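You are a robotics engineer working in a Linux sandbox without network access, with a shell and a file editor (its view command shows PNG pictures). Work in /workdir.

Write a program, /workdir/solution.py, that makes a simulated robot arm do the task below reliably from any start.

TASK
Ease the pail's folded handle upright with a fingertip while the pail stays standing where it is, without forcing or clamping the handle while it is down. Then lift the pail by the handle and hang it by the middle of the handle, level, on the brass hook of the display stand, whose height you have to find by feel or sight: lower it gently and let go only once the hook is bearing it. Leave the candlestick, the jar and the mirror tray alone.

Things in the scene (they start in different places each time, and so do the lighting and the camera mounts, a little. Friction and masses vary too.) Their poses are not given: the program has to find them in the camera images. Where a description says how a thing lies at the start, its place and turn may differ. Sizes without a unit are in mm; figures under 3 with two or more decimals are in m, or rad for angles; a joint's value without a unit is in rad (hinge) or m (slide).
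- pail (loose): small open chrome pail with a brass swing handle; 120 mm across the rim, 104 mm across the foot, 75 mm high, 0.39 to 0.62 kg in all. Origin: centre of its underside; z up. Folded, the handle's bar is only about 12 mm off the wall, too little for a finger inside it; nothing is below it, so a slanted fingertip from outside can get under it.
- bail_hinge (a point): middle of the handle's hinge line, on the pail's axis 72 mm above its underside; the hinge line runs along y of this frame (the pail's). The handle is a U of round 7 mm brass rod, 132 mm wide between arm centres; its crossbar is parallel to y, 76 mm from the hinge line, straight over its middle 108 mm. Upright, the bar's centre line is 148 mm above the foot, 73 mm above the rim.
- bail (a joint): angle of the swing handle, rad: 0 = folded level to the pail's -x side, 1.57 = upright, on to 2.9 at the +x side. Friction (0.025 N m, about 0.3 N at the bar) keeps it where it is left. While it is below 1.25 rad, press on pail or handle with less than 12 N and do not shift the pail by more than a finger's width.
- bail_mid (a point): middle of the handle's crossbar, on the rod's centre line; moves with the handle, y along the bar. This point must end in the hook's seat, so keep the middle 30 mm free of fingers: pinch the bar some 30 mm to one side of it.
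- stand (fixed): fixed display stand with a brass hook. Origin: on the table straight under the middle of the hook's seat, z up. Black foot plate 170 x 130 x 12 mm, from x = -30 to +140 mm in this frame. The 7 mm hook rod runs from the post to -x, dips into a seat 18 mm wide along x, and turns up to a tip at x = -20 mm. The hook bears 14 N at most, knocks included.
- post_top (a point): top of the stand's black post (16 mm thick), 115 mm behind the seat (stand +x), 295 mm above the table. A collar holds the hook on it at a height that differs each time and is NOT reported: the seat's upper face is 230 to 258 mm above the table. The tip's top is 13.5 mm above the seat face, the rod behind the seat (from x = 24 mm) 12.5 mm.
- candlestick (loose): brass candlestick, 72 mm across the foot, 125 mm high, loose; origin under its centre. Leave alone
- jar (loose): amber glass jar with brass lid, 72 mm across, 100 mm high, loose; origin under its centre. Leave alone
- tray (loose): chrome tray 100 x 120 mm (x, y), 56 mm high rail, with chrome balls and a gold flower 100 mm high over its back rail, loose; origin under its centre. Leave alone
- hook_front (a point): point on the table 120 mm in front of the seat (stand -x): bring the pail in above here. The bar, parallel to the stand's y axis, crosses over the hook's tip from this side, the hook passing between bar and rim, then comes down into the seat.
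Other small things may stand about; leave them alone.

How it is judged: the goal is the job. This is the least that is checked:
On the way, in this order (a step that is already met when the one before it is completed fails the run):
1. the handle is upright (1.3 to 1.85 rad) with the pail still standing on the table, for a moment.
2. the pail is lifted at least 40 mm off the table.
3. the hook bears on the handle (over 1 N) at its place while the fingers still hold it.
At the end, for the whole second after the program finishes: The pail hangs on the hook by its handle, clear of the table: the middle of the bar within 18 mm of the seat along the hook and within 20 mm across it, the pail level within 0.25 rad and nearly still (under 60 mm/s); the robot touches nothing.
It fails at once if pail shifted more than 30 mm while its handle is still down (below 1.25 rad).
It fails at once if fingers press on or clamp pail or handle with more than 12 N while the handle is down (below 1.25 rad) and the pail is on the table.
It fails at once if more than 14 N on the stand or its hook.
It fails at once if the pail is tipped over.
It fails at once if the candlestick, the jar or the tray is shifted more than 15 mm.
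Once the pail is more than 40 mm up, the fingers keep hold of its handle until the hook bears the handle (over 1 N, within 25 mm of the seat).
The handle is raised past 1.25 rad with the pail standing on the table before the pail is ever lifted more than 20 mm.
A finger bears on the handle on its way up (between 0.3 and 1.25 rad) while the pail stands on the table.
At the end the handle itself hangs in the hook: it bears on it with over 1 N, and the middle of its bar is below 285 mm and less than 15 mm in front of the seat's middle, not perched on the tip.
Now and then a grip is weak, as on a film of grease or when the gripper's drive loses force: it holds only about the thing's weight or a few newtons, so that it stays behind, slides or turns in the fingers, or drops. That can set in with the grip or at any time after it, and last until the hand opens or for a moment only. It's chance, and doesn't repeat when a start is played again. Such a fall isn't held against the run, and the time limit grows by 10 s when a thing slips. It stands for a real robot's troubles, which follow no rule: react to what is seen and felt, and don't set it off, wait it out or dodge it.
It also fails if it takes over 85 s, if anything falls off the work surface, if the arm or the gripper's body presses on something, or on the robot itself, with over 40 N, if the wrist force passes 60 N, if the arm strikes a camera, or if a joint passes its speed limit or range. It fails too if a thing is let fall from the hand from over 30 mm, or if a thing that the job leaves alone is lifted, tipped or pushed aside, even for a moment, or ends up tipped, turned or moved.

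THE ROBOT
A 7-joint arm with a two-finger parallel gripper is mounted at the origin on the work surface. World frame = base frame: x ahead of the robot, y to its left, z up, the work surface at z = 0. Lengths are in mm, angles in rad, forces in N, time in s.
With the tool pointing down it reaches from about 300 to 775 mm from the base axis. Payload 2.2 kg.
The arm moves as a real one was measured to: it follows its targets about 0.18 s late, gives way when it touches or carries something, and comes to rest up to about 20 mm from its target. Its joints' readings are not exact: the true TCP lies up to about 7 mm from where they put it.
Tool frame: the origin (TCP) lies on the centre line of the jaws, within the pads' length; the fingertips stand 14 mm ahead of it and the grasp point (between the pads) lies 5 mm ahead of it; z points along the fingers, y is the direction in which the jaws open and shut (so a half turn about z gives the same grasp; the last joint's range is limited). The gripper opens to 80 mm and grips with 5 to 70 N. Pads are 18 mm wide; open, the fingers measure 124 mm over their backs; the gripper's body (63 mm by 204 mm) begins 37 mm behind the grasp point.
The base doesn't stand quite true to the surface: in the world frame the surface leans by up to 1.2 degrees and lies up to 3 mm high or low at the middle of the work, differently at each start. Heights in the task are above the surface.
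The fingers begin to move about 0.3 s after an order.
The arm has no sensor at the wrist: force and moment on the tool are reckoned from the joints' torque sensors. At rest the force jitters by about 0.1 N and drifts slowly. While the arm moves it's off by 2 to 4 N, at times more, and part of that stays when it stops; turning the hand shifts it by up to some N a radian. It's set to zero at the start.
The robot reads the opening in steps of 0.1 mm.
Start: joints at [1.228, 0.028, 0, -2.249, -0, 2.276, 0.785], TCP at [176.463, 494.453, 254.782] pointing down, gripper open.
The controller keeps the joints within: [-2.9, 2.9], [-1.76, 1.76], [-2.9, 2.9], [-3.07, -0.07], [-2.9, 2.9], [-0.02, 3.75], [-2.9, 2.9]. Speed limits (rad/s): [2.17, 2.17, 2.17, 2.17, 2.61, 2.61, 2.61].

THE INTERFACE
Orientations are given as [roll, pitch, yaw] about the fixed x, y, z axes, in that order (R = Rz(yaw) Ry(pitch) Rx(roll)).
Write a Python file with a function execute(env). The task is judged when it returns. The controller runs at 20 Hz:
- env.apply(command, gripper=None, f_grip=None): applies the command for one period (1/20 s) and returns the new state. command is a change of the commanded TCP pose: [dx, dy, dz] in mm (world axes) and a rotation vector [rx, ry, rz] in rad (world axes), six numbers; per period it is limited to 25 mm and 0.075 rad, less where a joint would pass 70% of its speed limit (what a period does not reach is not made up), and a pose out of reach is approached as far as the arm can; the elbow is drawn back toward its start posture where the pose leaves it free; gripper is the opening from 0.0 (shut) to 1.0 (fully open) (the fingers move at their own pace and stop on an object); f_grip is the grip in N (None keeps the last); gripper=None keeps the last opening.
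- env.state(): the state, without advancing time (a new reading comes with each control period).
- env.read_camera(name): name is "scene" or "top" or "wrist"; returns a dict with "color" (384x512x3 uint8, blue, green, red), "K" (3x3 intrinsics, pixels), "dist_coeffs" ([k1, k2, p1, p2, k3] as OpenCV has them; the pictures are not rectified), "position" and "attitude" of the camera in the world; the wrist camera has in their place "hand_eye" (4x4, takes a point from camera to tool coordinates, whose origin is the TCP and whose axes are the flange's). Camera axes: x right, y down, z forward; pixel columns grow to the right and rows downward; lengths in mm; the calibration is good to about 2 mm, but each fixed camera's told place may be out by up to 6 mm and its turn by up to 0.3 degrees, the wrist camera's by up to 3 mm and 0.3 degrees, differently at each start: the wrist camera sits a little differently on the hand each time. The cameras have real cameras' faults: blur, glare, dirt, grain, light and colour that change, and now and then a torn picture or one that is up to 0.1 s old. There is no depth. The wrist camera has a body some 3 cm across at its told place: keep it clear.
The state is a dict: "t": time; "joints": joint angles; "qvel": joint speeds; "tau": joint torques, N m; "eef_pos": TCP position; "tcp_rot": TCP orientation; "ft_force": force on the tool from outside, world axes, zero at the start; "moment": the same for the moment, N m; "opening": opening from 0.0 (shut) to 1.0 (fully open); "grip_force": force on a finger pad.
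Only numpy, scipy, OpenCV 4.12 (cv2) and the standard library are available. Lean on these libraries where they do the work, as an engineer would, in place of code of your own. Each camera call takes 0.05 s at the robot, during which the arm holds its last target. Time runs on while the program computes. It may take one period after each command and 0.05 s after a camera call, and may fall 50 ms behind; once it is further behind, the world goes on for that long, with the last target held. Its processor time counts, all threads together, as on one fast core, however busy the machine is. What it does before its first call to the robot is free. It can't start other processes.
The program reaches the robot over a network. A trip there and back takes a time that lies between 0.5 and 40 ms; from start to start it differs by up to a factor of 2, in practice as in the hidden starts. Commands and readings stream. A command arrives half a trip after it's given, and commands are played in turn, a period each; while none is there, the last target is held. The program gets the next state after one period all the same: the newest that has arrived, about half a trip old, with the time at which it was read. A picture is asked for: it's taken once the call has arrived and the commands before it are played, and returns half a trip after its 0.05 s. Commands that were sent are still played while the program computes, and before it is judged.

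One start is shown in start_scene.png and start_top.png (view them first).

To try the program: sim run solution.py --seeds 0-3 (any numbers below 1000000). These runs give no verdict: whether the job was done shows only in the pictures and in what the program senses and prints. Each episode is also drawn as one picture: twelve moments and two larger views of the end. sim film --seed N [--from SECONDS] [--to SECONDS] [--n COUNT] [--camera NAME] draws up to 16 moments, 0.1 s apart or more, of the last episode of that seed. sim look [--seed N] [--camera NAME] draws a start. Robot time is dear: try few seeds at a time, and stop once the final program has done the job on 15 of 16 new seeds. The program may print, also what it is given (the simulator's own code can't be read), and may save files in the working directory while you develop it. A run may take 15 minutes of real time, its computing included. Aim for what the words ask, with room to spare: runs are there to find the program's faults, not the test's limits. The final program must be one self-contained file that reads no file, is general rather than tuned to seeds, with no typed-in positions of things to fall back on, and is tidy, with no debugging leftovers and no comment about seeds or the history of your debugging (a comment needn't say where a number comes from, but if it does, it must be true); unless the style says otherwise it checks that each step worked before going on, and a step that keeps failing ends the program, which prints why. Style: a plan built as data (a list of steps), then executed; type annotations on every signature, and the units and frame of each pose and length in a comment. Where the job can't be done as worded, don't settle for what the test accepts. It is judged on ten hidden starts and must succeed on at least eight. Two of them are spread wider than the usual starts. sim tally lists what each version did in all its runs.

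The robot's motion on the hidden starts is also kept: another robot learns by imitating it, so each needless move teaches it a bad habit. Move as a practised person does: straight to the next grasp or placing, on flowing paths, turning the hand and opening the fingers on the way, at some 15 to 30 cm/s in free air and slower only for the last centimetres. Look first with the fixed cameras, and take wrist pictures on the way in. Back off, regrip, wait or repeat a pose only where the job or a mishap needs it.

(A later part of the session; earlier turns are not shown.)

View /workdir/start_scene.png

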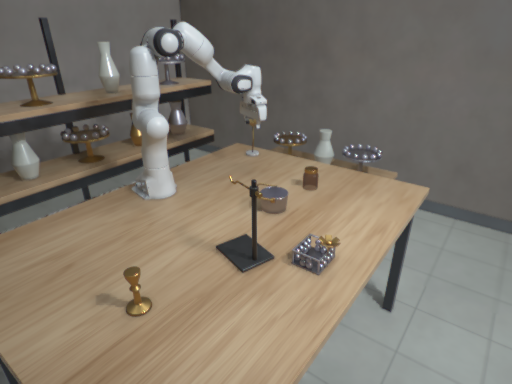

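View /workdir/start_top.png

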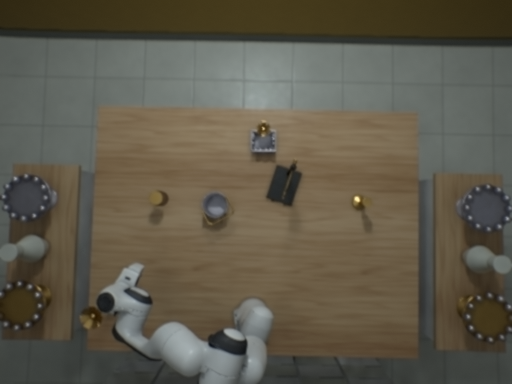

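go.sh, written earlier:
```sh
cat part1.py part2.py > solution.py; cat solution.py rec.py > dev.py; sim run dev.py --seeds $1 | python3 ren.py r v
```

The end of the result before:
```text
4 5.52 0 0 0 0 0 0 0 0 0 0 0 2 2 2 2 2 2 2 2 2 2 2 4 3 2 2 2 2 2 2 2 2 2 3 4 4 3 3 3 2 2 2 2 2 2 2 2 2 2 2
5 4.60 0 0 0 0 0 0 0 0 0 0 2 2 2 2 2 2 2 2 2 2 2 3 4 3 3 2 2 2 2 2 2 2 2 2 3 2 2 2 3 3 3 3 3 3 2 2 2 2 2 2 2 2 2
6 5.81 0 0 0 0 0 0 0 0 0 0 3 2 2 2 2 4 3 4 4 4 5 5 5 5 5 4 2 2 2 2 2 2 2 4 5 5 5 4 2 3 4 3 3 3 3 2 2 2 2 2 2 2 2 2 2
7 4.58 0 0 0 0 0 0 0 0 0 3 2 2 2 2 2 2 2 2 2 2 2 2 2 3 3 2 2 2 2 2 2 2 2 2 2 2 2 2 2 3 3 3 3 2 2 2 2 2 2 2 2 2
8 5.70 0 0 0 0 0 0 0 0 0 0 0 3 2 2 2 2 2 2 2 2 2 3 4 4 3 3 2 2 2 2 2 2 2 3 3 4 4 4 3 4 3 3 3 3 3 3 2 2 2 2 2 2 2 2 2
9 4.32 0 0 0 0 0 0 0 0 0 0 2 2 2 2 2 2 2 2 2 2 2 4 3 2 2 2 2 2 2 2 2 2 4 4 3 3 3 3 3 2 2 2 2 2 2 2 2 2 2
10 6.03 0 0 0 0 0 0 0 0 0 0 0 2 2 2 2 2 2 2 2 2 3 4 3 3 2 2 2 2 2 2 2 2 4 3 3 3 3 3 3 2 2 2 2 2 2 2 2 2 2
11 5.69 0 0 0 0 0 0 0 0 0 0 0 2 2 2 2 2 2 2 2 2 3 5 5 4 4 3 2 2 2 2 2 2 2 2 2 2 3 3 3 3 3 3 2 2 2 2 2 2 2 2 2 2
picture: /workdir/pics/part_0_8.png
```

```bash
cd /workdir && wc -l part1.py part2.py rec.py && cat part1.py
```

```bash
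cd /workdir && cat part2.py
```

```bash
cd /workdir && cat rec.py go.sh lg.py; sim tally
```

View /workdir/pics/part_0_8.png

```text
  443 part1.py
  647 part2.py
   32 rec.py
 1122 total
"""Ease a pail's folded handle upright, pinch it and hang the pail on the stand's hook.

Units are mm, rad, N and s. Frames:
  world  the robot's base: x ahead, y left, z up.
  pail   origin in the middle of the underside, y along the handle's bar, z up.
  stand  origin on the table under the hook's seat, x toward the post, z up.
  tool   origin at the TCP, z along the fingers, y across the jaws.

The hand keeps its jaws across the bar for the whole job. It dips in slanted and open, the outer
fingertip eases the bar up, and the jaws close on the bar once it is upright.
"""
from __future__ import annotations

import copy
from collections import Counter, deque
from dataclasses import dataclass, field
from typing import Any, Callable, Iterator, Sequence

import cv2
import numpy as np
from scipy.spatial.transform import Rotation

cv2.setNumThreads(1)

Array = np.ndarray

# A "fit" is a thing's state, seven numbers: its origin (mm, world), its yaw and its lean about
# world x and y (rad), and its inner freedom: the handle's angle (rad) or the seat's height (mm).
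X, Y, Z, YAW, LEAN_X, LEAN_Y, INNER = range(7)

# The pail, mm in the pail frame.
RIM_RADIUS, RIM_HEIGHT = 60.0, 75.0
HINGE_HEIGHT, HANDLE_REACH, HANDLE_HALF_WIDTH = 72.0, 76.0, 66.0
ROD_RADIUS = 3.5
UPRIGHT = np.pi / 2  # rad, handle angle

# The stand, mm in the stand frame.
PLATE_X, PLATE_HALF_WIDTH, PLATE_HEIGHT = (-30.0, 140.0), 65.0, 12.0
POST_X, POST_RADIUS = 115.0, 8.0
SEAT_HEIGHTS = (230.0, 258.0)
# Corners of the hook's centre line, mm from the middle of the seat's face, along the stand's axes.
HOOK_LINE = np.array([[-20, 0, 10], [-9, 0, -3.5], [9, 0, -3.5], [24, 0, 9], [100, 0, 9]])

# Edges of the open pads' outline as seen from the wrist camera's told place, mm, tool frame.
PAD_EDGES = np.array([[[4.2, -41.3, 13.1], [4.1, -48.6, 13.1]],
                      [[-11.1, -39.4, 9.1], [-2.9, -38.6, 9.1]],
                      [[4.2, 51.0, 13.1], [4.3, 43.6, 13.1]],
                      [[-3.0, 38.5, 9.1], [-9.9, 40.1, 9.1]]])


class StepFailed(Exception):
    """A step's check did not pass; the message says why."""


class Slipped(StepFailed):
    """The pail has moved in the fingers or left them."""


# ------------------------------------------------------------------------------------ geometry

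def transform(position: Array, rotation: Rotation) -> Array:
    """4x4 transform from a position (mm) and a rotation."""
    matrix = np.eye(4)
    matrix[:3, :3], matrix[:3, 3] = rotation.as_matrix(), position
    return matrix


def in_tool(tool: Array, point: Array) -> Array:
    """A world point (mm) in the frame of a tool pose (4x4, mm, world)."""
    return (point - tool[:3, 3]) @ tool[:3, :3]


def placed(fit: Array, points: Array) -> Array:
    """Points (n x 3, mm, a thing's frame) in the world, for one fit or a stack of fits."""
    turn = Rotation.from_euler("zxy", fit[..., YAW:INNER]).as_matrix()
    return points @ np.swapaxes(turn, -1, -2) + fit[..., None, :3]


def level_point(fit: Array, point: Sequence[float]) -> Array:
    """A point (mm, a thing's frame) in the world, with the thing's lean left out."""
    return fit[:3] + Rotation.from_euler("z", fit[YAW]).apply(point)


def level_local(fit: Array, point: Array) -> Array:
    """A world point (mm) in a thing's frame, with the thing's lean left out."""
    return Rotation.from_euler("z", -fit[YAW]).apply(point - fit[:3])


def handle_points(angle: Array | float, reach: Array | float, along: Array | float) -> Array:
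    """Handle points (mm, pail frame), `reach` mm from the hinge line and `along` mm along it."""
    parts = -reach * np.cos(angle), along, HINGE_HEIGHT + reach * np.sin(angle)
    return np.stack(np.broadcast_arrays(*parts), axis=-1)


def bar_middle(pail: Array) -> Array:
    """Middle of the handle's bar, mm, world."""
    return placed(pail, handle_points(pail[INNER], HANDLE_REACH, 0.0)[None])[0]


def rim_middle(pail: Array) -> Array:
    """Middle of the rim, mm, world."""
    return placed(pail, np.array([[0.0, 0.0, RIM_HEIGHT]]))[0]


def seat_middle(stand: Array) -> Array:
    """Middle of the seat's upper face, mm, world."""
    return placed(stand, np.array([[0.0, 0.0, stand[INNER]]]))[0]


# -------------------------------------------------------------------------------------- vision

class View:
    """Pictures from one camera pose, as maps of log colour ratios, which shadows hardly change."""

    def __init__(self, shots: Sequence[dict[str, Any]], tool: Array | None = None) -> None:
        """`tool` is the tool's pose (4x4, mm, world), needed for the wrist camera only."""
        shot = shots[0]
        self.matrix, self.distortion = np.array(shot["K"]), shot["dist_coeffs"]
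        if tool is None:  # self.pose: camera to world, mm
            self.pose = transform(shot["position"], Rotation.from_euler("xyz", shot["attitude"]))
        else:
            self.pose = tool @ shot["hand_eye"]
        self.blur = 1.6 if tool is None else 3.0  # px, half the width of an edge
        colour = np.mean([s["color"] for s in shots], axis=0, dtype=np.float32)
        blue, green, red = cv2.split(cv2.log(cv2.GaussianBlur(colour, (0, 0), self.blur / 2) + 8))
        warm = (green + red) / 2
        self.maps = {"chrome": blue - warm, "brass": warm - blue, "black": blue - 1.5 * warm}

    def depth(self, points: Array) -> Array:
        """Distance (mm) of world points along the optical axis."""
        return np.maximum((points - self.pose[:3, 3]) @ self.pose[:3, 2], 1.0)

    def project(self, points: Array) -> Array:
        """Pixels of world points (mm); unlike cv2.projectPoints it computes no Jacobian."""
        ray = (points - self.pose[:3, 3]) @ self.pose[:3, :2] / self.depth(points)[..., None]
        k1, k2, p1, p2, k3 = self.distortion
        r2 = np.minimum((ray ** 2).sum(-1, keepdims=True), 1.2)
        scale = 1 + r2 * (k1 + r2 * (k2 + r2 * k3)) + 2 * (ray @ [p2, p1])[..., None]
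        return (ray * scale + r2 * [p2, p1]) * np.diag(self.matrix)[:2] + self.matrix[:2, 2]

    def sample(self, material: str, pixels: Array) -> Array:
        """A material's map at the given pixels."""
        grid = pixels.reshape(-1, pixels.shape[-2], 2).astype(np.float32)
        values = cv2.remap(self.maps[material], grid, None, cv2.INTER_LINEAR,
                           borderMode=cv2.BORDER_REPLICATE)
        return values.reshape(pixels.shape[:-1])

    def sees(self, pixels: Array) -> Array:
        """Which pixels lie within the picture."""
        size = np.array(self.maps["brass"].shape[::-1])
        return ((pixels > 4) & (pixels < size - 5)).all(-1)


@dataclass
class Curve:
    """An outline (radius 0, counter-clockwise seen from above) or a rod's centre line."""
    points: Array  # mm, world
    material: str
    radius: float = 0.0  # mm


Model = Callable[[Array], list[Curve]]
CONTRAST = {"chrome": 0.2, "brass": 0.12, "black": 0.3}  # step in a map that counts as clear


def rim_model(pail: Array) -> list[Curve]:
    """The outline of the pail's mouth."""
    around = np.linspace(0, 2 * np.pi, 48, endpoint=False)
    rim = np.c_[RIM_RADIUS * np.cos(around), RIM_RADIUS * np.sin(around), np.full(48, RIM_HEIGHT)]
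    return [Curve(placed(pail, rim), "chrome")]


def handle_model(pail: Array) -> list[Curve]:
    """The handle's bar and its two arms."""
    arm = np.linspace(22, 60, 8)
    rods = [(HANDLE_REACH, np.linspace(-50, 50, 24)),
            (arm, HANDLE_HALF_WIDTH), (arm, -HANDLE_HALF_WIDTH)]
    return [Curve(placed(pail, handle_points(pail[..., INNER, None], *rod)), "brass", ROD_RADIUS)
            for rod in rods]


def pail_model(pail: Array) -> list[Curve]:
    """Rim and handle."""
    return rim_model(pail) + handle_model(pail)


def post_model(stand: Array, lowest: float) -> list[Curve]:
    """The post from `lowest` mm above the table up to the collar."""
    post = np.linspace([POST_X, 0, lowest], [POST_X, 0, 215], 24)
    return [Curve(placed(stand, post), "black", POST_RADIUS)]


def base_model(stand: Array) -> list[Curve]:
    """The edges of the stand's foot plate, and its post."""
    (front, back), side, z = PLATE_X, PLATE_HALF_WIDTH, PLATE_HEIGHT - 3
    corners = np.array([[front, -side, z], [back, -side, z], [back, side, z], [front, side, z]])
    edges = [Curve(placed(stand, np.linspace(a, b, 10)[1:-1]), "black")
             for a, b in zip(corners, np.roll(corners, -1, axis=0))]
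    return edges + post_model(stand, 50)


def hook_model(stand: Array) -> list[Curve]:
    """The hook's straight pieces."""
    height = stand[..., INNER, None, None] * [0, 0, 1]
    return [Curve(placed(stand, np.linspace(a, b, count + 2)[1:-1] + height), "brass", ROD_RADIUS)
            for a, b, count in zip(HOOK_LINE, HOOK_LINE[1:], (7, 6, 6, 14))]


def stand_model(stand: Array) -> list[Curve]:
    """Plate, post and hook."""
    return base_model(stand) + hook_model(stand)


def probe(view: View, curve: Curve, shifts: Array) -> tuple[Array, Array, Array]:
    """A curve's pixels, their normals, and its contrast at each shift (px) along the normals."""
    pixels = view.project(curve.points)
    normals = np.gradient(pixels, axis=-2)[..., ::-1] * [-1, 1]
    normals /= np.linalg.norm(normals, axis=-1, keepdims=True) + 1e-9
    shifts = shifts.reshape((-1,) + (1,) * (pixels.ndim - 1))

    def at(offset: Array | float) -> Array:
        return view.sample(curve.material, pixels + normals * (shifts + offset)[..., None])

    if curve.radius:
        half = curve.radius * view.matrix[0, 0] / view.depth(curve.points)
        inner, outer = np.maximum(half - view.blur, 0), half + view.blur
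        left, right = at(inner) - at(outer), at(-inner) - at(-outer)
        contrast = np.minimum((left + right) / 2, 2 * np.minimum(left, right))
    else:
        contrast = at(-view.blur) - at(view.blur)
    return pixels, normals, contrast / CONTRAST[curve.material] * view.sees(pixels)


def support(views: Sequence[View], curves: list[Curve]) -> Array:
    """Roughly the share of the curves' points that the pictures bear out."""
    contrast = [probe(view, curve, np.zeros(1))[2][0] for view in views for curve in curves]
    return np.tanh(np.maximum(np.concatenate(contrast, axis=-1), -0.2)).mean(-1)


def search(views: Sequence[View], model: Model, fit: Array, changes: dict[int, Array]) -> Array:
    """The best supported fit on a grid of changes to some of its numbers."""
    grid = np.stack(np.meshgrid(*changes.values()), axis=-1).reshape(-1, len(changes))
    fits = np.tile(fit, (len(grid), 1))
    fits[:, list(changes)] += grid
    return fits[support(views, model(fits)).argmax()]


def match(view: View, curve: Curve, reach: float) -> Array:
    """For each point of a curve: the best pixel within `reach` px, and its weighted normal."""
    shifts = np.linspace(-reach, reach, 21)
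    pixels, normals, contrast = probe(view, curve, shifts)
    peak, where = contrast.max(0), contrast.argmax(0)
    crest = np.maximum(contrast - 0.8 * peak, 0) + 1e-9
    found = pixels + normals * (shifts @ crest / crest.sum(0))[:, None]
    weight = np.clip(peak - 0.2, 0, 1) * (where > 0) * (where < len(shifts) - 1)
    return np.c_[found, normals * weight[:, None]]


def refine(views: Sequence[View], model: Model, fit: Array, spread: Sequence[float],
           reaches: Sequence[float]) -> Array:
    """Pull a model onto the pictures by reweighted least squares, in narrowing reaches (px).

    `spread` is how far each number of the given fit is expected to be out.
    """
    prior, sigma = fit, np.array(spread)
    for reach in reaches:
        curves = model(fit)
        matches = [np.vstack([match(view, curve, reach) for curve in curves]) for view in views]
        for _ in range(3):
            nudged = np.vstack([fit, fit + np.diag(sigma) / 1e3])
            points = np.concatenate([curve.points for curve in model(nudged)], axis=-2)
            misses = np.hstack([((view.project(points) - m[:, :2]) * m[:, 2:]).sum(-1)
                                for view, m in zip(views, matches)])
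            slopes = (misses[1:] - misses[0]) * 1e3
            trusted = slopes / (1 + (misses[0] / (0.25 * reach + 0.3)) ** 2)
            fit = fit - sigma * np.linalg.solve(trusted @ slopes.T + np.eye(7),
                                                trusted @ misses[0] + (fit - prior) / sigma)
    return fit


CELL = 5.0  # mm, grid of the plan maps
# The arm's field of work, mm, world.
PLAN_X, PLAN_Y = np.meshgrid(np.arange(150, 950, CELL), np.arange(-600, 600, CELL), indexing="ij")
# Template coordinates, mm from a template's middle along world x and y.
PATCH_X, PATCH_Y = np.meshgrid(*[np.arange(-115, 116, CELL)] * 2, indexing="ij")


def plan_map(view: View, material: str, height: float) -> Array:
    """A material's map laid out on the level plane `height` mm above the table."""
    return view.sample(material, view.project(np.dstack([PLAN_X, PLAN_Y, 0 * PLAN_X + height])))


def likeness(maps: Sequence[Array], inside: Array) -> Array:
    """Mean correlation of plan maps with a shape, given as mm inside its outline."""
    half = len(inside) // 2
    template = np.clip(inside / 8 + 0.5, 0, 1).astype(np.float32)
    scores = [cv2.matchTemplate(m, template, cv2.TM_CCOEFF_NORMED) for m in maps]
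    return np.pad(np.mean(scores, axis=0), half)


def disc(radius: float, cells: int) -> Array:
    """Mm inside a circle's outline, on a patch that reaches `cells` cells from its middle."""
    trim = len(PATCH_X) // 2 - cells
    return (radius - np.hypot(PATCH_X, PATCH_Y))[trim:-trim, trim:-trim]


def peaks(scores: Array, count: int) -> Iterator[tuple[float, Array, tuple[int, ...]]]:
    """The highest separate peaks of a plan map: score, place (mm, world x and y) and cell."""
    scores = scores.copy()
    for _ in range(count):
        cell = np.unravel_index(scores.argmax(), scores.shape)
        yield scores[cell], np.array([PLAN_X[cell], PLAN_Y[cell]]), cell
        scores[np.hypot(PLAN_X - PLAN_X[cell], PLAN_Y - PLAN_Y[cell]) < 70] = -1


def reconcile(views: Sequence[View], model: Model, fit: Array,
              turn: float) -> tuple[list[View], Array]:
    """Fit each fixed camera alone, then shift the views to agree on the mean fit."""
    fits = [refine([v], model, fit, (10, 10, 0.1, turn, 1e-3, 1e-3, 1e-3), (5, 2.5)) for v in views]
    mean, shifted = np.mean(fits, axis=0), [copy.copy(view) for view in views]
    for view, own in zip(shifted, fits):
        view.matrix = view.matrix.copy()
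        view.matrix[:2, 2] += view.project(own[:3]) - view.project(mean[:3])
    return shifted, mean


def facing_away(pail: Array) -> Array:
    """The same pail, described so that its x axis points away from the robot."""
    pail = pail.copy()
    half_turns = np.round((pail[YAW] - np.arctan2(pail[Y], pail[X]) / 2) / np.pi)
    pail[YAW] -= np.pi * half_turns
    if half_turns % 2:
        pail[INNER] = np.pi - pail[INNER]
    return pail


def find_rim(views: Sequence[View]) -> Array:
    """A fit with just the place of a pail that stands on the table."""
    maps = [plan_map(view, "chrome", RIM_HEIGHT) for view in views]
    score, place, _ = next(peaks(likeness(maps, disc(RIM_RADIUS, 16)), 1))
    if score < 0.58:
        raise StepFailed("no standing pail is in sight")
    return np.r_[place, np.zeros(5)]


def find_pail(views: Sequence[View]) -> Array:
    """The pail's fit from the fixed cameras, good to about 15 mm."""
    views, fit = reconcile(views, rim_model, find_rim(views), 1e-3)
    fit = search(views, handle_model, fit,
                 {YAW: np.arange(-np.pi, np.pi, 0.09), INNER: np.arange(0, 1.6, 0.1)})
    return facing_away(refine(views, pail_model, fit, (3, 3, 1, 0.2, 1e-3, 1e-3, 0.2), (2.5, 1.5)))


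def find_stand(views: Sequence[View]) -> Array:
    """The stand's fit from the fixed cameras, good to about 15 mm."""
    maps = [plan_map(view, "black", PLATE_HEIGHT) for view in views]
    yaws, half_length = np.arange(-6, 6) * np.pi / 12, np.ptp(PLATE_X) / 2
    scores = np.array([likeness(maps, np.minimum(
        half_length - abs(PATCH_X * np.cos(yaw) + PATCH_Y * np.sin(yaw)),
        PLATE_HALF_WIDTH - abs(PATCH_Y * np.cos(yaw) - PATCH_X * np.sin(yaw)))) for yaw in yaws])
    found = []
    for _, place, cell in peaks(scores.max(0), 3):
        yaw = yaws[scores[:, cell[0], cell[1]].argmax()]  # the hook points toward the robot
        origin = place - np.mean(PLATE_X) * np.array([np.cos(yaw), np.sin(yaw)])
        guess = np.r_[origin, 0, yaw, 0, 0, np.mean(SEAT_HEIGHTS)]
        shifted, fit = reconcile(views, base_model, guess, 0.2)
        fit = search(shifted, hook_model, fit,
                     {INNER: np.arange(-16, 17, 2.0), LEAN_X: np.linspace(-0.02, 0.02, 5)})
        found.append((float(support(shifted, stand_model(fit))), shifted, fit))
    score, shifted, fit = max(found, key=lambda entry: entry[0])
    if score < 0.3:
        raise StepFailed("the fixed cameras show no stand")
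    return refine(shifted, stand_model, fit, (3, 3, 1, 0.1, 0.005, 0.005, 5), (2.5, 1.5))


def find_neighbours(top: View) -> Array:
    """Places (n x 2, mm, world) of the brass and amber things, seen from above."""
    brass = plan_map(top, "brass", 70.0)
    brass = np.maximum(brass, np.median(brass) - 0.03)
    vivid = cv2.blur(brass, (9, 9)) > np.median(brass) + 0.08
    found = peaks(likeness([brass], disc(36, 12)) * vivid, 6)
    return np.array([place for score, place, _ in found if score > 0.55]).reshape(-1, 2)


def sight_pads(view: View) -> Array:
    """How far (mm, tool frame) the open pads seem off their place in a view in the tool frame."""
    def model(fit: Array) -> list[Curve]:
        return [Curve(placed(fit, np.linspace(*edge, 8)), "black") for edge in PAD_EDGES]

    fit = search([view], model, np.zeros(7), {X: np.arange(-4.0, 5), Y: np.arange(-4.0, 5)})
    fit = refine([view], model, fit, (3, 3, 3, 1e-4, 1e-4, 1e-4, 1), (9, 5, 3))
    if support([view], model(fit)) < 0.5 or np.linalg.norm(fit[:3]) > 6:
        raise StepFailed("the wrist camera does not show the fingertips")
    return fit[:3]


def clarity(view: View, pail: Array) -> float:
    """How well a picture bears out both the rim and the handle of a fit."""
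    return float(min(support([view], rim_model(pail)), support([view], handle_model(pail))))


def sight_pail(view: View, pail: Array) -> Array:
    """A standing pail's fit from a wrist picture, given a rough one."""
    pail = refine([view], rim_model, pail, (12, 12, 8, 1e-3, 1e-3, 1e-3, 1e-3), (45, 15, 5))
    nearby = {YAW: np.arange(-0.12, 0.13, 0.03), INNER: np.arange(-0.3, 0.31, 0.04)}
    anywhere = {YAW: np.arange(-1.56, 1.57, 0.04), INNER: np.arange(0, 3.1, 0.06) - pail[INNER]}
    fits = []
    for changes in (nearby, anywhere):
        fits.append(refine([view], pail_model, search([view], handle_model, pail, changes),
                           (4, 4, 4, 0.1, 0.012, 0.012, 0.1), (12, 5, 3)))
        if support([view], handle_model(fits[-1])) > 0.55:
            break
    return facing_away(max(fits, key=lambda fit: clarity(view, fit)))


def hung_from(bar: Array) -> Array:
    """A pail's fit, from one whose origin is the middle of the bar."""
    pail = bar.copy()
    pail[..., :3] = placed(bar, -handle_points(bar[..., INNER, None], HANDLE_REACH, 0.0))[..., 0, :]
    return pail


def sight_hanging(view: View, bar: Array, yaw: float) -> Array:
    """A hanging pail's fit, given roughly the bar's middle (mm, world) and its yaw (rad)."""
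    def rim(fit: Array) -> list[Curve]:
        return rim_model(hung_from(fit))

    def handle(fit: Array) -> list[Curve]:
        return handle_model(hung_from(fit))

    fit = np.r_[bar, yaw, 0, 0, UPRIGHT]
    sway = np.arange(-0.33, 0.34, 0.03)
    fit = search([view], rim, fit, {LEAN_X: sway, LEAN_Y: sway[5:-5], Z: np.array([-8.0, -4, 0])})
    return hung_from(refine([view], lambda fit: rim(fit) + handle(fit), fit,
                            (3, 3, 3, 0.05, 0.05, 0.05, 0.05), (14, 6, 3)))


def sight_stand(view: View, stand: Array) -> Array:
    """The stand's fit from a wrist picture in which the pail hides the plate, given a rough one."""
    stand = search([view], hook_model, stand,
                   {X: np.arange(-18, 19, 3.0), Y: np.arange(-22, 23, 1.5)})
    return refine([view], lambda fit: hook_model(fit) + post_model(fit, 120), stand,
                  (5, 5, 5, 0.03, 0.006, 0.006, 1), (16, 8, 4, 3))
```

```text


# -------------------------------------------------------------------------------------- motion
# A "pose" of the hand is five numbers: the TCP (mm, world), the yaw of the line across the jaws
# (rad, world) and the slant (rad) by which the fingers point forward along that line.

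PERIOD = 0.05  # s
SMOOTHING = 7  # periods over which aims are averaged, which rounds corners, starts and stops
TURN_SPEED = 0.6  # rad/s
JAW_SPAN, FINGERTIP = 80.0, 14.0  # mm: full opening; fingertips ahead of the TCP
LIGHT_GRIP, FIRM_GRIP = 5.0, 70.0  # N

# The arm's links as modified Denavit-Hartenberg rows: a (mm), d (mm), alpha (rad).
LINKS = np.array([(0, 333, 0), (0, 0, -np.pi / 2), (0, 316, np.pi / 2), (82.5, 0, np.pi / 2),
                  (-82.5, 384, -np.pi / 2), (0, 0, np.pi / 2), (88, 0, np.pi / 2)])
# An approximate model of how the arm follows its target.
ARM_LAG = 0.18  # s
JOINT_LAG = np.array([-4, 3, -4, 3, -2, 3, -3]) / 100  # s, each joint's lag beyond that
JOINT_FRICTION = np.array([0.7, 1.1, 0.8, 1.45, 0.66, 0.6, 0.45])  # N m
JOINT_STIFFNESS = np.diag([40.0, 30, 50, 25, 35, 25, 10])  # N m per rad
TOOL_STIFFNESS = np.diag([3e-4] * 3 + [11.0] * 3)  # N m per mm^2, then N m per rad
PAIL_SAG = 10.0  # mm by which the arm gives way under the pail
STIFFEN, TRIM_RATE = 0.4, 0.09  # shares of the pose error: added at once; accumulated per period

Guard = Callable[[], None]


def jacobian(joints: Array, tcp: Array) -> Array:
    """The TCP's motion (mm and rad, world) per rad of each joint; `tcp` is in mm, world."""
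    origin, axes, columns = np.zeros(3), np.eye(3), []
    turns = Rotation.from_euler("XZ", np.c_[LINKS[:, 2], joints]).as_matrix()
    for (a, d, _), turn in zip(LINKS, turns):
        origin, axes = origin + a * axes[:, 0] + d * (axes @ turn)[:, 2], axes @ turn
        columns.append(np.r_[np.cross(axes[:, 2], tcp - origin), axes[:, 2]])
    return np.transpose(columns)


def hand_rotation(yaw: float, slant: float) -> Rotation:
    """The tool's orientation in the world for a pose's yaw and slant (rad)."""
    down = Rotation.from_euler("xyz", [np.pi, 0, np.pi / 2])
    return Rotation.from_euler("ZY", [yaw, -slant]) * down


def hand_pose(point: Array, at: Sequence[float], yaw: float, slant: float) -> Array:
    """The pose that brings the spot `at` (mm, tool frame) to `point` (mm, world)."""
    return np.r_[point - hand_rotation(yaw, slant).apply(at), yaw, slant]


def raised(pose: Array, distance: float) -> Array:
    """A pose drawn back by `distance` mm along the fingers."""
    return hand_pose(pose[:3], (0, 0, distance), *pose[3:])


class Robot:
    """Streams smoothed poses to the arm and trims away the error that its joints report."""

    def __init__(self, env: Any) -> None:
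        self.env, self.state = env, env.state()
        self.aim = np.r_[self.position, self.state["tcp_rot"][2] - np.pi / 2, 0.0]  # pose
        self.recent = deque([self.aim] * SMOOTHING, SMOOTHING)  # latest aims
        self.sent = deque([np.r_[self.state["t"], self.aim]], 20)  # time (s) and smoothed pose
        self.forces = deque([self.state["ft_force"]], 20)  # N, world
        self.command = self.position, self.rotation  # as last sent; mm, world
        self.error, self.trim = np.zeros(6), np.zeros(6)  # mm and rad, world
        self.trimming = np.ones(6)  # 0 for the directions in which the arm is left to give way
        self.jaws = 1.0, LIGHT_GRIP  # share of the full opening; N
        self.mount = np.zeros(3)  # mm by which the wrist camera is off its told place, tool frame

    @property
    def position(self) -> Array:
        """The TCP, mm, world."""
        return self.state["eef_pos"]

    @property
    def rotation(self) -> Rotation:
        """The tool's orientation in the world."""
        return Rotation.from_euler("xyz", self.state["tcp_rot"])

    @property
    def gap(self) -> float:
        """Opening of the jaws, mm."""
        return self.state["opening"] * JAW_SPAN

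    def force(self, periods: int) -> Array:
        """Force on the tool (N, world), averaged over the latest periods."""
        return np.mean(list(self.forces)[-periods:], axis=0)

    def set_jaws(self, gap: float, grip: float) -> None:
        """Order an opening (mm) and a grip (N); the order goes out with the next period."""
        self.jaws = gap / JAW_SPAN, grip

    def due(self, delay: float) -> Array:
        """The smoothed pose sent about `delay` s ago, blurred in time as by the arm's inertia."""
        times, *columns = np.transpose(self.sent)
        then = self.state["t"] - delay + np.linspace(-0.08, 0.08, 5)
        return np.array([np.interp(then, times, column).mean() for column in columns])

    def lead(self) -> Array:
        """How far (mm and rad, world) the command must lead to make up for friction and lag."""
        early, late = self.due(0.15), self.due(0.05)
        turn = hand_rotation(*late[3:]) * hand_rotation(*early[3:]).inv()
        velocity = np.r_[late[:3] - early[:3], turn.as_rotvec()] / 0.1  # mm/s and rad/s, world
        motion = jacobian(self.state["joints"], self.position)
        rates, catch_up = np.c_[velocity, 2 * self.error * self.trimming].T @ np.linalg.pinv(motion).T
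        rates[1::2] += catch_up[1::2]  # rad/s; the other joints are too lightly damped for this
        stiffness = motion.T @ TOOL_STIFFNESS @ motion + JOINT_STIFFNESS
        drag = np.linalg.solve(stiffness, JOINT_FRICTION * np.tanh(rates / 0.015))  # rad
        return motion @ (drag + JOINT_LAG * rates)

    def tick(self, guard: Guard | None = None) -> None:
        """Run one control period toward the aim."""
        self.recent.append(self.aim)
        pose = np.mean(self.recent, axis=0)
        offset = self.trim + STIFFEN * self.error * self.trimming + self.lead()
        position = pose[:3] + offset[:3]
        rotation = Rotation.from_rotvec(offset[3:]) * hand_rotation(*pose[3:])
        change = np.r_[position - self.command[0], (rotation * self.command[1].inv()).as_rotvec()]
        self.state, self.command = self.env.apply(change, *self.jaws), (position, rotation)
        self.sent.append(np.r_[self.state["t"], pose])
        self.forces.append(self.state["ft_force"])
        due = self.due(ARM_LAG)
        self.error = np.r_[due[:3] - self.position,
                           (hand_rotation(*due[3:]) * self.rotation.inv()).as_rotvec()]
        self.trim += TRIM_RATE * self.error * self.trimming
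        if np.linalg.norm(self.error[:3]) > 45:
            raise StepFailed("the arm does not follow its path")
        if guard:
            guard()

    def glide(self, pose: Array, speed: float, guard: Guard | None = None) -> None:
        """Lead the aim straight to a pose at `speed` mm/s; the arm flows on into the next move."""
        change = pose - self.aim
        seconds = max(np.linalg.norm(change[:3]) / speed, np.linalg.norm(change[3:]) / TURN_SPEED)
        for aim in np.linspace(self.aim, pose, max(1, round(seconds / PERIOD)) + 1)[1:]:
            self.aim = aim
            self.tick(guard)

    def hold(self, done: Callable[[], bool], seconds: float, guard: Guard | None = None) -> bool:
        """Keep the aim until `done`, for `seconds` at most; tell whether it was."""
        for _ in range(round(seconds / PERIOD)):
            if done():
                return True
            self.tick(guard)
        return done()

    def arrive(self, within: float, guard: Guard | None = None) -> bool:
        """Let the arm catch up to `within` mm of the aim."""
        return self.hold(lambda: np.linalg.norm(self.aim[:3] - self.position) < within, 1.5, guard)

    def press_down(self, done: Callable[[], bool], speed: float, distance: float,
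                   guard: Guard | None = None) -> bool:
        """Lower softly at `speed` mm/s until `done`, `distance` mm at most; tell whether it was."""
        self.trimming[Z] = 0
        try:
            for _ in range(round(distance / speed / PERIOD)):
                self.aim = self.aim - [0, 0, speed * PERIOD, 0, 0]
                self.tick(guard)
                if done():
                    return True
            return False
        finally:
            self.settle_here()

    def settle_here(self) -> None:
        """Aim at where the arm is, keeping the command and with it any push on a support."""
        last = self.sent[-1][1:]
        self.aim = np.r_[self.position, last[3:]]
        self.trim[:3] += last[:3] - self.position
        self.recent.extend([self.aim] * SMOOTHING)
        self.sent = deque([np.r_[self.state["t"], self.aim]], self.sent.maxlen)
        self.error[:3], self.trimming[:] = 0, 1

    def halt(self) -> None:
        """Drop what is left of the smoothed path."""
        self.aim = self.sent[-1][1:]
        self.recent.extend([self.aim] * SMOOTHING)

    def wrist_view(self) -> tuple[View, Array]:
        """A wrist picture and the tool's pose (4x4, mm, world) when it was taken."""
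        position, rotation = self.position, self.rotation
        shot = self.env.read_camera("wrist")
        self.state = self.env.state()
        tool = transform(position + 0.3 * (self.position - position), rotation)
        return View([shot], tool @ transform(self.mount, Rotation.identity())), tool

    def fixed_views(self) -> list[View]:
        """The top and scene cameras' views, each averaged over two pictures."""
        views = [View([self.env.read_camera(name) for _ in range(2)]) for name in ("top", "scene")]
        self.state = self.env.state()
        return views


# --------------------------------------------------------------------------------------- steps

GRIP_OFFSET = 30.0  # mm along the bar from its middle; this puts the wrist camera over the middle
GRIP_DEPTH = 8.0  # mm from the fingertips to the pinched bar
CARRY_SLANT = 0.3  # rad; keeps the gripper's body clear of the post
FAST, CARRY, NEAR, CAREFUL = 260.0, 200.0, 110.0, 60.0  # mm/s


@dataclass
class Job:
    """The robot and what it knows of the scene."""
    robot: Robot
    pail: Array = field(default_factory=lambda: np.zeros(7))  # fit, as it last stood
    stand: Array = field(default_factory=lambda: np.zeros(7))  # fit
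    neighbours: Array = field(default_factory=lambda: np.zeros((0, 2)))  # mm, world x and y
    bar: Array = field(default_factory=lambda: np.zeros(3))  # held bar's middle, mm, tool frame
    drop: Array = field(default_factory=lambda: np.zeros(3))  # from it to the rim's middle, likewise
    pickup: Array = field(default_factory=lambda: np.zeros(5))  # pose in which the lift began


def push_guard(robot: Robot, limit: float) -> Guard:
    """A guard that fails the step when the force changes by over `limit` N from now."""
    start = robot.force(6)

    def guard() -> None:
        if np.linalg.norm(robot.force(3) - start) > limit:
            raise StepFailed("the hand meets resistance")
    return guard


def hold_guard(robot: Robot) -> Guard:
    """A guard that fails the step when the bar has left the jaws."""
    def guard() -> None:
        if robot.gap < 3:
            raise Slipped("the bar has slipped out of the fingers")
    return guard


def look_at_pail(job: Job) -> Array:
    """Update the standing pail's fit from the wrist; returns the tool's pose (4x4, mm, world)."""
    for _ in range(3):
        view, tool = job.robot.wrist_view()
        fit = sight_pail(view, job.pail)
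        if clarity(view, fit) > 0.35:
            job.pail = fit
            return tool
        job.robot.arrive(3)
    raise StepFailed("the wrist camera does not show the pail and its handle")


def look_at_hold(job: Job) -> View:
    """See that the pail still sits in the hand as it was gripped; returns the wrist view."""
    for _ in range(2):
        view, tool = job.robot.wrist_view()
        fit = sight_hanging(view, tool[:3, :3] @ job.bar + tool[:3, 3],
                            np.arctan2(-tool[0, 0], tool[1, 0]))
        bar, rim = in_tool(tool, bar_middle(fit)), in_tool(tool, rim_middle(fit))
        turned, sunk = abs((rim - bar - job.drop)[X]), bar[Z] - job.bar[Z]  # mm
        print("   hold", rim - bar - job.drop, bar, round(clarity(view, fit), 2), job.robot.state["grip_force"])
        if clarity(view, fit) > 0.25 and turned < 4.5 and sunk < 5:
            job.bar = bar
            return view
    raise Slipped("the pail has moved in the fingers")


def look_at_hanging(job: Job) -> Array | None:
    """The pail's fit if the wrist camera shows it hanging in the seat."""
    for _ in range(2):
        view, _ = job.robot.wrist_view()
        fit = sight_hanging(view, seat_middle(job.stand) + [0, 0, ROD_RADIUS], job.stand[YAW])
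        if clarity(view, fit) > 0.3:
            return fit
    return None


def look_at_hook(job: Job) -> None:
    """Update the stand's fit from the wrist, checking the hold in the same picture."""
    for _ in range(3):
        view = look_at_hold(job)
        fit = sight_stand(view, job.stand)
        if support([view], hook_model(fit)) > 0.3:
            job.stand = fit
            return
        job.robot.arrive(3, hold_guard(job.robot))
    raise StepFailed("the wrist camera does not show the hook")


def from_seat(job: Job, point: Array) -> Array:
    """A world point (mm) as an offset from the seat along the stand's axes."""
    return level_local(job.stand, point) - level_local(job.stand, seat_middle(job.stand))


def held_bar(job: Job) -> Array:
    """Middle of the held bar, mm, world."""
    return job.robot.position + job.robot.rotation.apply(job.bar)


def easing_offset(job: Job) -> float:
    """Where along the bar (mm, pail y) the gripper's body is clear of the pail's neighbours."""
    places = [level_local(job.pail, np.r_[place, 0])[:2] for place in job.neighbours]
    offsets = np.arange(-GRIP_OFFSET, 36, 5.0)
    room = np.full(len(offsets), 55.0)  # mm from the body to a neighbour's axis; more is no gain
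    for x, y in (place for place in places if np.hypot(*place) > 103):  # nearer is the handle
        beyond = max(-160 - x, x - 60, 0)
        room = np.minimum(room, np.hypot(beyond, np.maximum(abs(y - offsets) - 32, 0)))
    return offsets[room.argmax()]


def grip_pose(job: Job) -> Array:
    """The pose with the jaws centred on where the upright bar is, or will be."""
    bar = placed(job.pail, handle_points(UPRIGHT, HANDLE_REACH, -GRIP_OFFSET)[None])[0]
    return hand_pose(bar, (0, 0, FINGERTIP - GRIP_DEPTH), job.pail[YAW], CARRY_SLANT)


def easing_path(job: Job) -> list[Array]:
    """Poses of the open hand, from a fingertip under the bar to the jaws centred above the pail.

    Closing the jaws from the last pose takes the handle the rest of the way up.
    """
    side = 1.0 if job.pail[INNER] < UPRIGHT else -1.0  # the handle lies on the near or far side
    start, end = UPRIGHT - abs(job.pail[INNER] - UPRIGHT), 1.07  # rad above level
    if start > end + 0.1:
        return [grip_pose(job)]
    # Close to the base, more slant would fold the wrist through its singular posture.
    slant = side * np.interp(np.hypot(*job.pail[:2]), (480, 660), (0.2, 0.36))
    offset, path = easing_offset(job), []
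    for angle in np.r_[start, np.arange(start + 0.2, end - 0.05, 0.1)]:
        # The first stretch takes up a gap, steeply enough for the pad to slide up the bar. From
        # there the bar is kept on the pad, for it would catch in the recess behind it.
        gap = 5.0 if angle == start else 0.0  # mm from pad to bar
        depth = 24.0 if gap else np.interp(angle + abs(slant), (0.45, 0.9), (16, 10))  # mm
        late = np.interp(angle, (0.6, end), (0, 1))
        bar = handle_points(UPRIGHT - side * (UPRIGHT - angle), HANDLE_REACH,
                            offset - late * (offset + GRIP_OFFSET))
        pad = 0, -side * (JAW_SPAN / 2 - ROD_RADIUS - gap), FINGERTIP - depth  # mm, tool frame
        path.append(hand_pose(placed(job.pail, bar[None])[0], pad, job.pail[YAW],
                              slant + late * (CARRY_SLANT - slant)))
    return path + [grip_pose(job)]


def hook_in_way(job: Job) -> bool:
    """Whether the gripper's body or its camera would meet the hook while fetching the pail."""
    hook = np.vstack([curve.points for curve in hook_model(job.stand)])
    for pose in easing_path(job):
        x, y, z = hand_rotation(*pose[3:]).inv().apply(hook - pose[:3]).T  # mm, tool frame
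        body = (abs(x) < 42) & (abs(y) < 112)
        wrist = (x > -60) & (x < 95) & (abs(y) < 60)
        if np.any((body | wrist) & (z < 40)):
            return True
    return False


def carrying_pose(job: Job, offset: Sequence[float]) -> Array:
    """The pose that holds the bar's middle `offset` from the seat (mm, along the stand's axes)."""
    point = seat_middle(job.stand) + Rotation.from_euler("z", job.stand[YAW]).apply(offset)
    return hand_pose(point, job.bar, job.stand[YAW], CARRY_SLANT)


def calibrate(job: Job) -> None:
    """Find the wrist camera's true place from where it sees the open pads."""
    job.robot.mount = -sight_pads(View([job.robot.env.read_camera("wrist")], np.eye(4)))


def survey(job: Job) -> None:
    """Find the pail, the stand and the pail's neighbours with the fixed cameras."""
    views = job.robot.fixed_views()
    job.pail, job.stand = find_pail(views), find_stand(views)
    job.neighbours = find_neighbours(views[0])


def reach(job: Job) -> None:
    """Fly to above the handle, keeping in front of the hook, and sight the pail on the way down."""
    robot = job.robot
    above = raised(easing_path(job)[0], 150) * [1, 1, 1, 1, 0.5]
    here, there = level_local(job.stand, robot.aim[:3]), level_local(job.stand, above[:3])
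    if here[Y] * there[Y] < 0:
        passing = level_point(job.stand, (-170, np.copysign(60, there[Y]), 260))
        robot.glide(np.r_[passing, (robot.aim[3] + above[3]) / 2, 0], FAST)
    robot.glide(above, FAST)
    robot.glide(raised(easing_path(job)[0], 100), 130)
    look_at_pail(job)


def line_up(job: Job) -> None:
    """Come down to just above the bar, with a closer look on the way."""
    robot = job.robot
    if hook_in_way(job):
        raise StepFailed("the pail stands too close under the hook to be reached")
    robot.glide(raised(easing_path(job)[0], 55), NEAR)
    look_at_pail(job)
    under = easing_path(job)[0]
    robot.glide(raised(under, 36), CAREFUL)
    across = hand_rotation(*under[3:]).apply([0, 1, 0])
    if not robot.hold(lambda: abs(robot.error[:3] @ across) < 2.5, 1.5):
        raise StepFailed("the fingers do not line up with the bar")


def ease(job: Job) -> None:
    """Dip a fingertip under the bar and sweep the handle upright."""
    robot, (under, *sweep) = job.robot, easing_path(job)
    guard = push_guard(robot, 7)
    robot.glide(under, CAREFUL, guard)
    robot.arrive(6, guard)
    for pose, speed in zip(sweep, [45] + [CAREFUL] * len(sweep)):
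        robot.glide(pose, speed, guard)
    robot.set_jaws(0, LIGHT_GRIP)
    robot.hold(lambda: robot.gap < 24, 2.5, guard)
    job.pail[INNER] = UPRIGHT - 0.1
    bar = in_tool(look_at_pail(job), bar_middle(job.pail))
    if abs(job.pail[INNER] - UPRIGHT) > 0.25 or abs(bar[Y]) > 14:
        raise StepFailed("the handle has not come upright between the fingers")


def pinch(job: Job) -> None:
    """Grip the upright bar and note how the pail sits in the hand."""
    robot = job.robot
    robot.set_jaws(0, FIRM_GRIP)
    robot.hold(lambda: robot.gap < 10 and robot.state["grip_force"] > 0.8 * FIRM_GRIP, 0.8)
    if not 3 < robot.gap < 10:
        raise StepFailed("the jaws have not closed on the bar")
    tool = look_at_pail(job)
    job.bar = in_tool(tool, bar_middle(job.pail))
    job.drop = in_tool(tool, rim_middle(job.pail)) - job.bar
    if not 3 < FINGERTIP - job.bar[Z] < 17:
        raise StepFailed("the bar lies at the edge of the pads")


def lift(job: Job) -> None:
    """Take the pail off the table and see that the grip bears it."""
    robot = job.robot
    job.pickup = robot.aim
    robot.trim[Z] += PAIL_SAG
    robot.glide(robot.aim + [0, 0, 55, 0, 0], 90, hold_guard(robot))
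    look_at_hold(job)


def carry(job: Job) -> None:
    """Swing the pail up and round to the front of the hook."""
    robot, guard = job.robot, hold_guard(job.robot)
    x, y, _ = from_seat(job, held_bar(job))
    beside = carrying_pose(job, (min(x, -115), np.clip(y, -100, 100), 36))
    robot.glide(robot.aim + [0.35, 0.35, 0.8, 0.35, 0] * (beside - robot.aim), CARRY, guard)
    robot.glide(beside, CARRY, guard)
    robot.glide(carrying_pose(job, (-95, 0, 38)), CARRY, guard)
    robot.glide(carrying_pose(job, (-40, 0, 38)), NEAR, guard)
    robot.arrive(22, guard)
    look_at_hook(job)


def thread(job: Job) -> None:
    """Pass the bar over the hook's tip, and look again while it comes down toward the seat."""
    robot, guard = job.robot, hold_guard(job.robot)
    robot.glide(carrying_pose(job, (0, 0, 30)), CAREFUL, guard)
    robot.glide(carrying_pose(job, (0, 0, 14)), 30, guard)
    look_at_hook(job)


def seat(job: Job) -> None:
    """Lower the bar into the seat until the hook bears the pail."""
    robot, guard = job.robot, hold_guard(job.robot)
    robot.glide(carrying_pose(job, (0, 0, 9)), 20, guard)
    hanging = robot.force(10)[Z]

    def borne() -> bool:
        relief, yielded = robot.force(4)[Z] - hanging, -robot.error[Z]  # N; mm
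        return (relief > 2.5 and yielded > 7) or (relief > 1 and yielded > 14)

    if not robot.press_down(borne, 16, 36, guard):
        raise StepFailed("the hook does not take the pail's weight")
    look_at_hook(job)
    if np.any(abs(from_seat(job, held_bar(job)) - [0, 0, ROD_RADIUS]) > [9, 8, 8]):
        raise StepFailed("the bar has come to rest outside the seat")


def release(job: Job) -> None:
    """Open the fingers, draw the hand up and see that the pail hangs still."""
    robot = job.robot
    robot.set_jaws(45, FIRM_GRIP)
    if not robot.hold(lambda: robot.gap > 18, 1.5):
        raise StepFailed("the jaws do not open")
    robot.glide(raised(robot.aim, 50), NEAR)
    robot.arrive(8)
    rims = []  # mm, world, over more than half a swing
    for _ in range(5):
        fit = look_at_hanging(job)
        if fit is None:
            raise StepFailed("the pail is not seen on the hook")
        rims.append(rim_middle(fit))
        robot.tick()
    print("END", from_seat(job, bar_middle(fit)), from_seat(job, np.mean(rims, axis=0)), np.ptp(rims, axis=0))
    if np.any(abs(from_seat(job, bar_middle(fit))) > [12, 14, 12]):
        raise StepFailed("the handle does not hang by its middle in the seat")
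    if np.linalg.norm(np.ptp(rims, axis=0)[:2]) > 7:
        raise StepFailed("the pail swings")


# ---------------------------------------------------------------------------------- recoveries
# Each puts things in order after a failed step and names the step to go on with.

def stand_back(job: Job) -> str:
    """Draw the open hand up and toward the base, out of the fixed cameras' way."""
    robot = job.robot
    robot.set_jaws(JAW_SPAN, LIGHT_GRIP)
    robot.glide(raised(robot.aim, max(0.0, 300 - robot.aim[Z])), CARRY)
    inward = robot.aim[:2] * min(1.0, 370 / np.hypot(*robot.aim[:2]))
    robot.glide(np.r_[inward, 340, robot.aim[3], 0], FAST)
    robot.arrive(10)
    return "survey"


def open_jaws(robot: Robot) -> None:
    """Open the jaws fully."""
    robot.set_jaws(JAW_SPAN, LIGHT_GRIP)
    robot.hold(lambda: robot.gap > 40, 1.5)


def withdraw(job: Job) -> str:
    """Take the fingertip off the bar, rise, and look at how the handle was left."""
    robot = job.robot
    back = np.copysign(12.0, UPRIGHT - job.pail[INNER]) if robot.gap > 60 else 0.0  # mm
    open_jaws(robot)
    robot.glide(hand_pose(robot.aim[:3], (0, back, 0), *robot.aim[3:]), CAREFUL)
    robot.glide(raised(robot.aim, 55), NEAR)
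    robot.arrive(8)
    look_at_pail(job)
    return "line up"


def put_back(job: Job) -> str:
    """Stand the held pail where it was picked up, and let go of it to grip afresh."""
    robot, guard = job.robot, hold_guard(job.robot)
    if np.linalg.norm((robot.aim - job.pickup)[:2]) > 30:
        x, y, _ = from_seat(job, job.pickup[:3])
        if np.linalg.norm(from_seat(job, held_bar(job))[:2]) < 100:
            robot.glide(carrying_pose(job, (from_seat(job, held_bar(job))[X], 0, 40)), CAREFUL, guard)
            robot.glide(carrying_pose(job, (-95, 0, 40)), NEAR, guard)
            robot.glide(carrying_pose(job, (min(x, -115), np.clip(y, -100, 100), 40)), CARRY, guard)
        over = job.pickup + [0, 0, 60, 0, 0]
        robot.glide(robot.aim + [0.65, 0.65, 0.2, 0.65, 0] * (over - robot.aim), CARRY, guard)
        robot.glide(over, CARRY, guard)
    robot.glide(job.pickup + [0, 0, 20, 0, 0], CAREFUL, guard)
    robot.press_down(lambda: False, 30, 25 + PAIL_SAG)
    open_jaws(robot)
    return refind(job)


def refind(job: Job) -> str:
    """Find the pail on the table below the open hand."""
    robot = job.robot
    robot.glide(raised(robot.aim, max(0.0, job.pickup[Z] + 35 - robot.aim[Z])), NEAR)
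    robot.arrive(5)
    job.pail = np.r_[find_rim([robot.wrist_view()[0]])[:2], job.pail[Z], robot.aim[3], 0, 0, UPRIGHT]
    look_at_pail(job)
    return "line up"


def unhook(job: Job) -> str:
    """Grip the pail on the hook and take it back to the table, where it comes level and still."""
    robot, standing, hanging = job.robot, job.pail, look_at_hanging(job)
    if hanging is None:
        return refind(job)
    open_jaws(robot)
    spot = GRIP_OFFSET, 0, FINGERTIP - GRIP_DEPTH - 2  # mm, tool frame
    grip = hand_pose(bar_middle(hanging), spot, hanging[YAW], CARRY_SLANT)
    robot.glide(raised(grip, 20), CAREFUL)
    robot.glide(grip, 30, push_guard(robot, 6))
    robot.arrive(2.5)
    robot.set_jaws(0, FIRM_GRIP)
    robot.hold(lambda: robot.gap < 10 and robot.state["grip_force"] > 0.8 * FIRM_GRIP, 1.6)
    job.bar, job.pail = np.array(spot), standing
    robot.trim[Z] += PAIL_SAG
    return put_back(job)


def after_slip(job: Job) -> str:
    """Put the pail back if it is still in the fingers; else look for where it has fallen."""
    robot = job.robot
    if robot.gap > 3:
        return put_back(job)
    robot.trim[Z] -= PAIL_SAG
    robot.set_jaws(JAW_SPAN, LIGHT_GRIP)
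    lost = robot.due(ARM_LAG + 0.15)
    robot.glide(lost + [0, 0, 20, 0, 0], NEAR)
    open_jaws(robot)
    if np.linalg.norm(from_seat(job, held_bar(job))[:2]) < 40:
        return unhook(job)
    return refind(job)


def resume(name: str) -> Callable[[Job], str]:
    """A recovery that has nothing to put in order."""
    return lambda job: name


# ---------------------------------------------------------------------------------------- plan

@dataclass(frozen=True)
class Step:
    """One stage of the job, which checks its own result, and what to do if that check fails."""
    name: str
    run: Callable[[Job], None]
    recover: Callable[[Job], str]


PLAN = [
    Step("calibrate", calibrate, resume("calibrate")),
    Step("survey", survey, resume("survey")),
    Step("reach", reach, stand_back),
    Step("line up", line_up, stand_back),
    Step("ease", ease, withdraw),
    Step("pinch", pinch, withdraw),
    Step("lift", lift, put_back),
    Step("carry", carry, put_back),
    Step("thread", thread, resume("thread")),
    Step("seat", seat, resume("thread")),
    Step("release", release, unhook),
]
TRIES = 4  # failures of one step that end the job
LAST_RETRY = 68.0  # s; later than this there is no time to try again


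def recovered(job: Job, step: Step, failure: StepFailed) -> str:
    """Recover from a step's failure and from what goes wrong meanwhile; names the next step."""
    recovery = after_slip if isinstance(failure, Slipped) else step.recover
    for _ in range(TRIES):
        job.robot.halt()
        try:
            return recovery(job)
        except StepFailed as trouble:
            print(f"Recovering from '{step.name}': {trouble}.")
            holding = 3 < job.robot.gap < 10
            recovery = after_slip if holding or isinstance(trouble, Slipped) else stand_back
    raise failure


def execute(env: Any) -> None:
    """Work through the plan, going back as far as a failed step's recovery asks."""
    job, index = Job(Robot(env)), 0
    names, failures = [step.name for step in PLAN], Counter[str]()
    try:
        while index < len(PLAN):
            step = PLAN[index]
            try:
                step.run(job)
                index += 1
            except StepFailed as failure:
                print(f"Step '{step.name}' failed at {job.robot.state['t']:.1f} s: {failure}.")
                failures[step.name] += 1
                if failures[step.name] == TRIES or job.robot.state["t"] > LAST_RETRY:
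                    raise
                index = names.index(recovered(job, step, failure))
    except StepFailed as failure:
        print(f"Giving up: {failure}.")
    else:
        print("The pail hangs on the hook.")
```

```text


# ---- development recorder
import pickle as _pk, time as _tm, traceback as _tb
np.set_printoptions(precision=2,suppress=True,linewidth=200)
_exec=execute
_LOG={'st':[],'pics':[],'fixed':[]}
_tick=Robot.tick
def _t(self,guard=None):
    def g():
        _LOG['st'].append(dict(self.state,err=self.error.copy(),trim=self.trim.copy(),cmd=(self.command[0].copy(),self.command[1].as_quat()),ref=self.sent[-1][1:].copy()))
        if guard:guard()
    _tick(self,g)
Robot.tick=_t
class _Env:
    def __init__(s,e):s.e=e;s.apply=e.apply;s.state=e.state
    def read_camera(s,n):
        a=s.e.state();p=s.e.read_camera(n);_LOG['pics' if n=='wrist' else 'fixed'].append((p,a,s.e.state()));return p
def execute(env):
    try:_exec(_Env(env))
    except Exception:print(_tb.format_exc())
    _LOG['end']=[(env.read_camera(n),env.state()) for n in('scene','wrist','top')]
    name='/workdir/data/g_%d.pkl'%_tm.time_ns();_pk.dump(_LOG,open(name,'wb'));print('FILE',name)
def _wrap(name,fmt):
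    f=globals()[name]
    def g(*a,**k):
        r=f(*a,**k);print('%5.2f'%(_LOG['st'][-1]['t'] if _LOG['st'] else 0),fmt(r,*a));return r
    globals()[name]=g
_wrap('sight_pail',lambda r,v,p:f'pail {r[:3].round(1)} yaw {r[3]:.2f} th {r[6]:.2f} c {clarity(v,r):.2f}')
_wrap('sight_stand',lambda r,v,p:f'seat {seat_middle(r).round(1)} yaw {r[3]:.2f} c {support([v],hook_model(r)):.2f}')
_wrap('find_stand',lambda r,v:f'seat0 {seat_middle(r).round(1)} yaw {r[3]:.2f}')
_wrap('find_pail',lambda r,v:f'pail0 {r[:3].round(1)} yaw {r[3]:.2f} th {r[6]:.2f}')
cat part1.py part2.py > solution.py; cat solution.py rec.py > dev.py; sim run dev.py --seeds $1 | python3 ren.py r v
import pickle,sys,cv2,numpy as np
np.set_printoptions(precision=1,suppress=True,linewidth=220,floatmode='fixed')
s=sys.argv[1];a,b,k=float(sys.argv[2]),float(sys.argv[3]),int(sys.argv[4])
d=pickle.load(open(f'data/r{s}.pkl','rb'))
f=lambda v,p=1:' '.join('%6.*f'%(p,x) for x in v)
for x in [x for x in d['st'] if a<=x['t']<=b][::k]:
    print('%5.2f'%x['t'],f(x['eef_pos']),'|e',f(x['err'][:3]),'|t',f(x['trim'][:3]),'|F',f(x['ft_force']),'|M',f(x['moment'],2),'| %.1f %.1f'%(x['opening']*80,x['grip_force']))
print([round(p[1]['t'],2) for p in d['pics']])
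im=[p[0]['color'] for p in d['pics']][:14]+[e[0]['color'] for e in d['end'][:2]]
im+=[im[0]*0]*(-len(im)%4)
cv2.imwrite(f'pics/w{s}.png',np.vstack([np.hstack(im[i:i+4]) for i in range(0,len(im),4)]))
version 1, grab.py: 12 runs, on seeds 0-11; peak wrist force 0 N, highest fall 0 mm, largest shift of a thing to be left alone 0 mm
version 2, grab.py: 36 runs, on seeds 12-47; peak wrist force 0 N, highest fall 0 mm, largest shift of a thing to be left alone 0 mm
version 3, ex.py: 3 runs, on seeds 0-1,20; peak wrist force 2 N, highest fall 0 mm, largest shift of a thing to be left alone 0 mm
version 4, dev.py: 2 runs, on seeds 0-1; peak wrist force 5 N, highest fall 0 mm, largest shift of a thing to be left alone 0 mm
version 5, dev.py: 1 runs, on seeds 0; peak wrist force 6 N, highest fall 0 mm, largest shift of a thing to be left alone 0 mm
version 6, dev.py: 1 runs, on seeds 0; peak wrist force 6 N, highest fall 0 mm, largest shift of a thing to be left alone 0 mm
version 7, dev.py: 4 runs, on seeds 1-4; peak wrist force 7 N, highest fall 0 mm, largest shift of a thing to be left alone 0 mm
version 8, dev.py: 8 runs, on seeds 4-11; peak wrist force 7 N, highest fall 0 mm, largest shift of a thing to be left alone 0 mm
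The program as it stands hasn't run.
```

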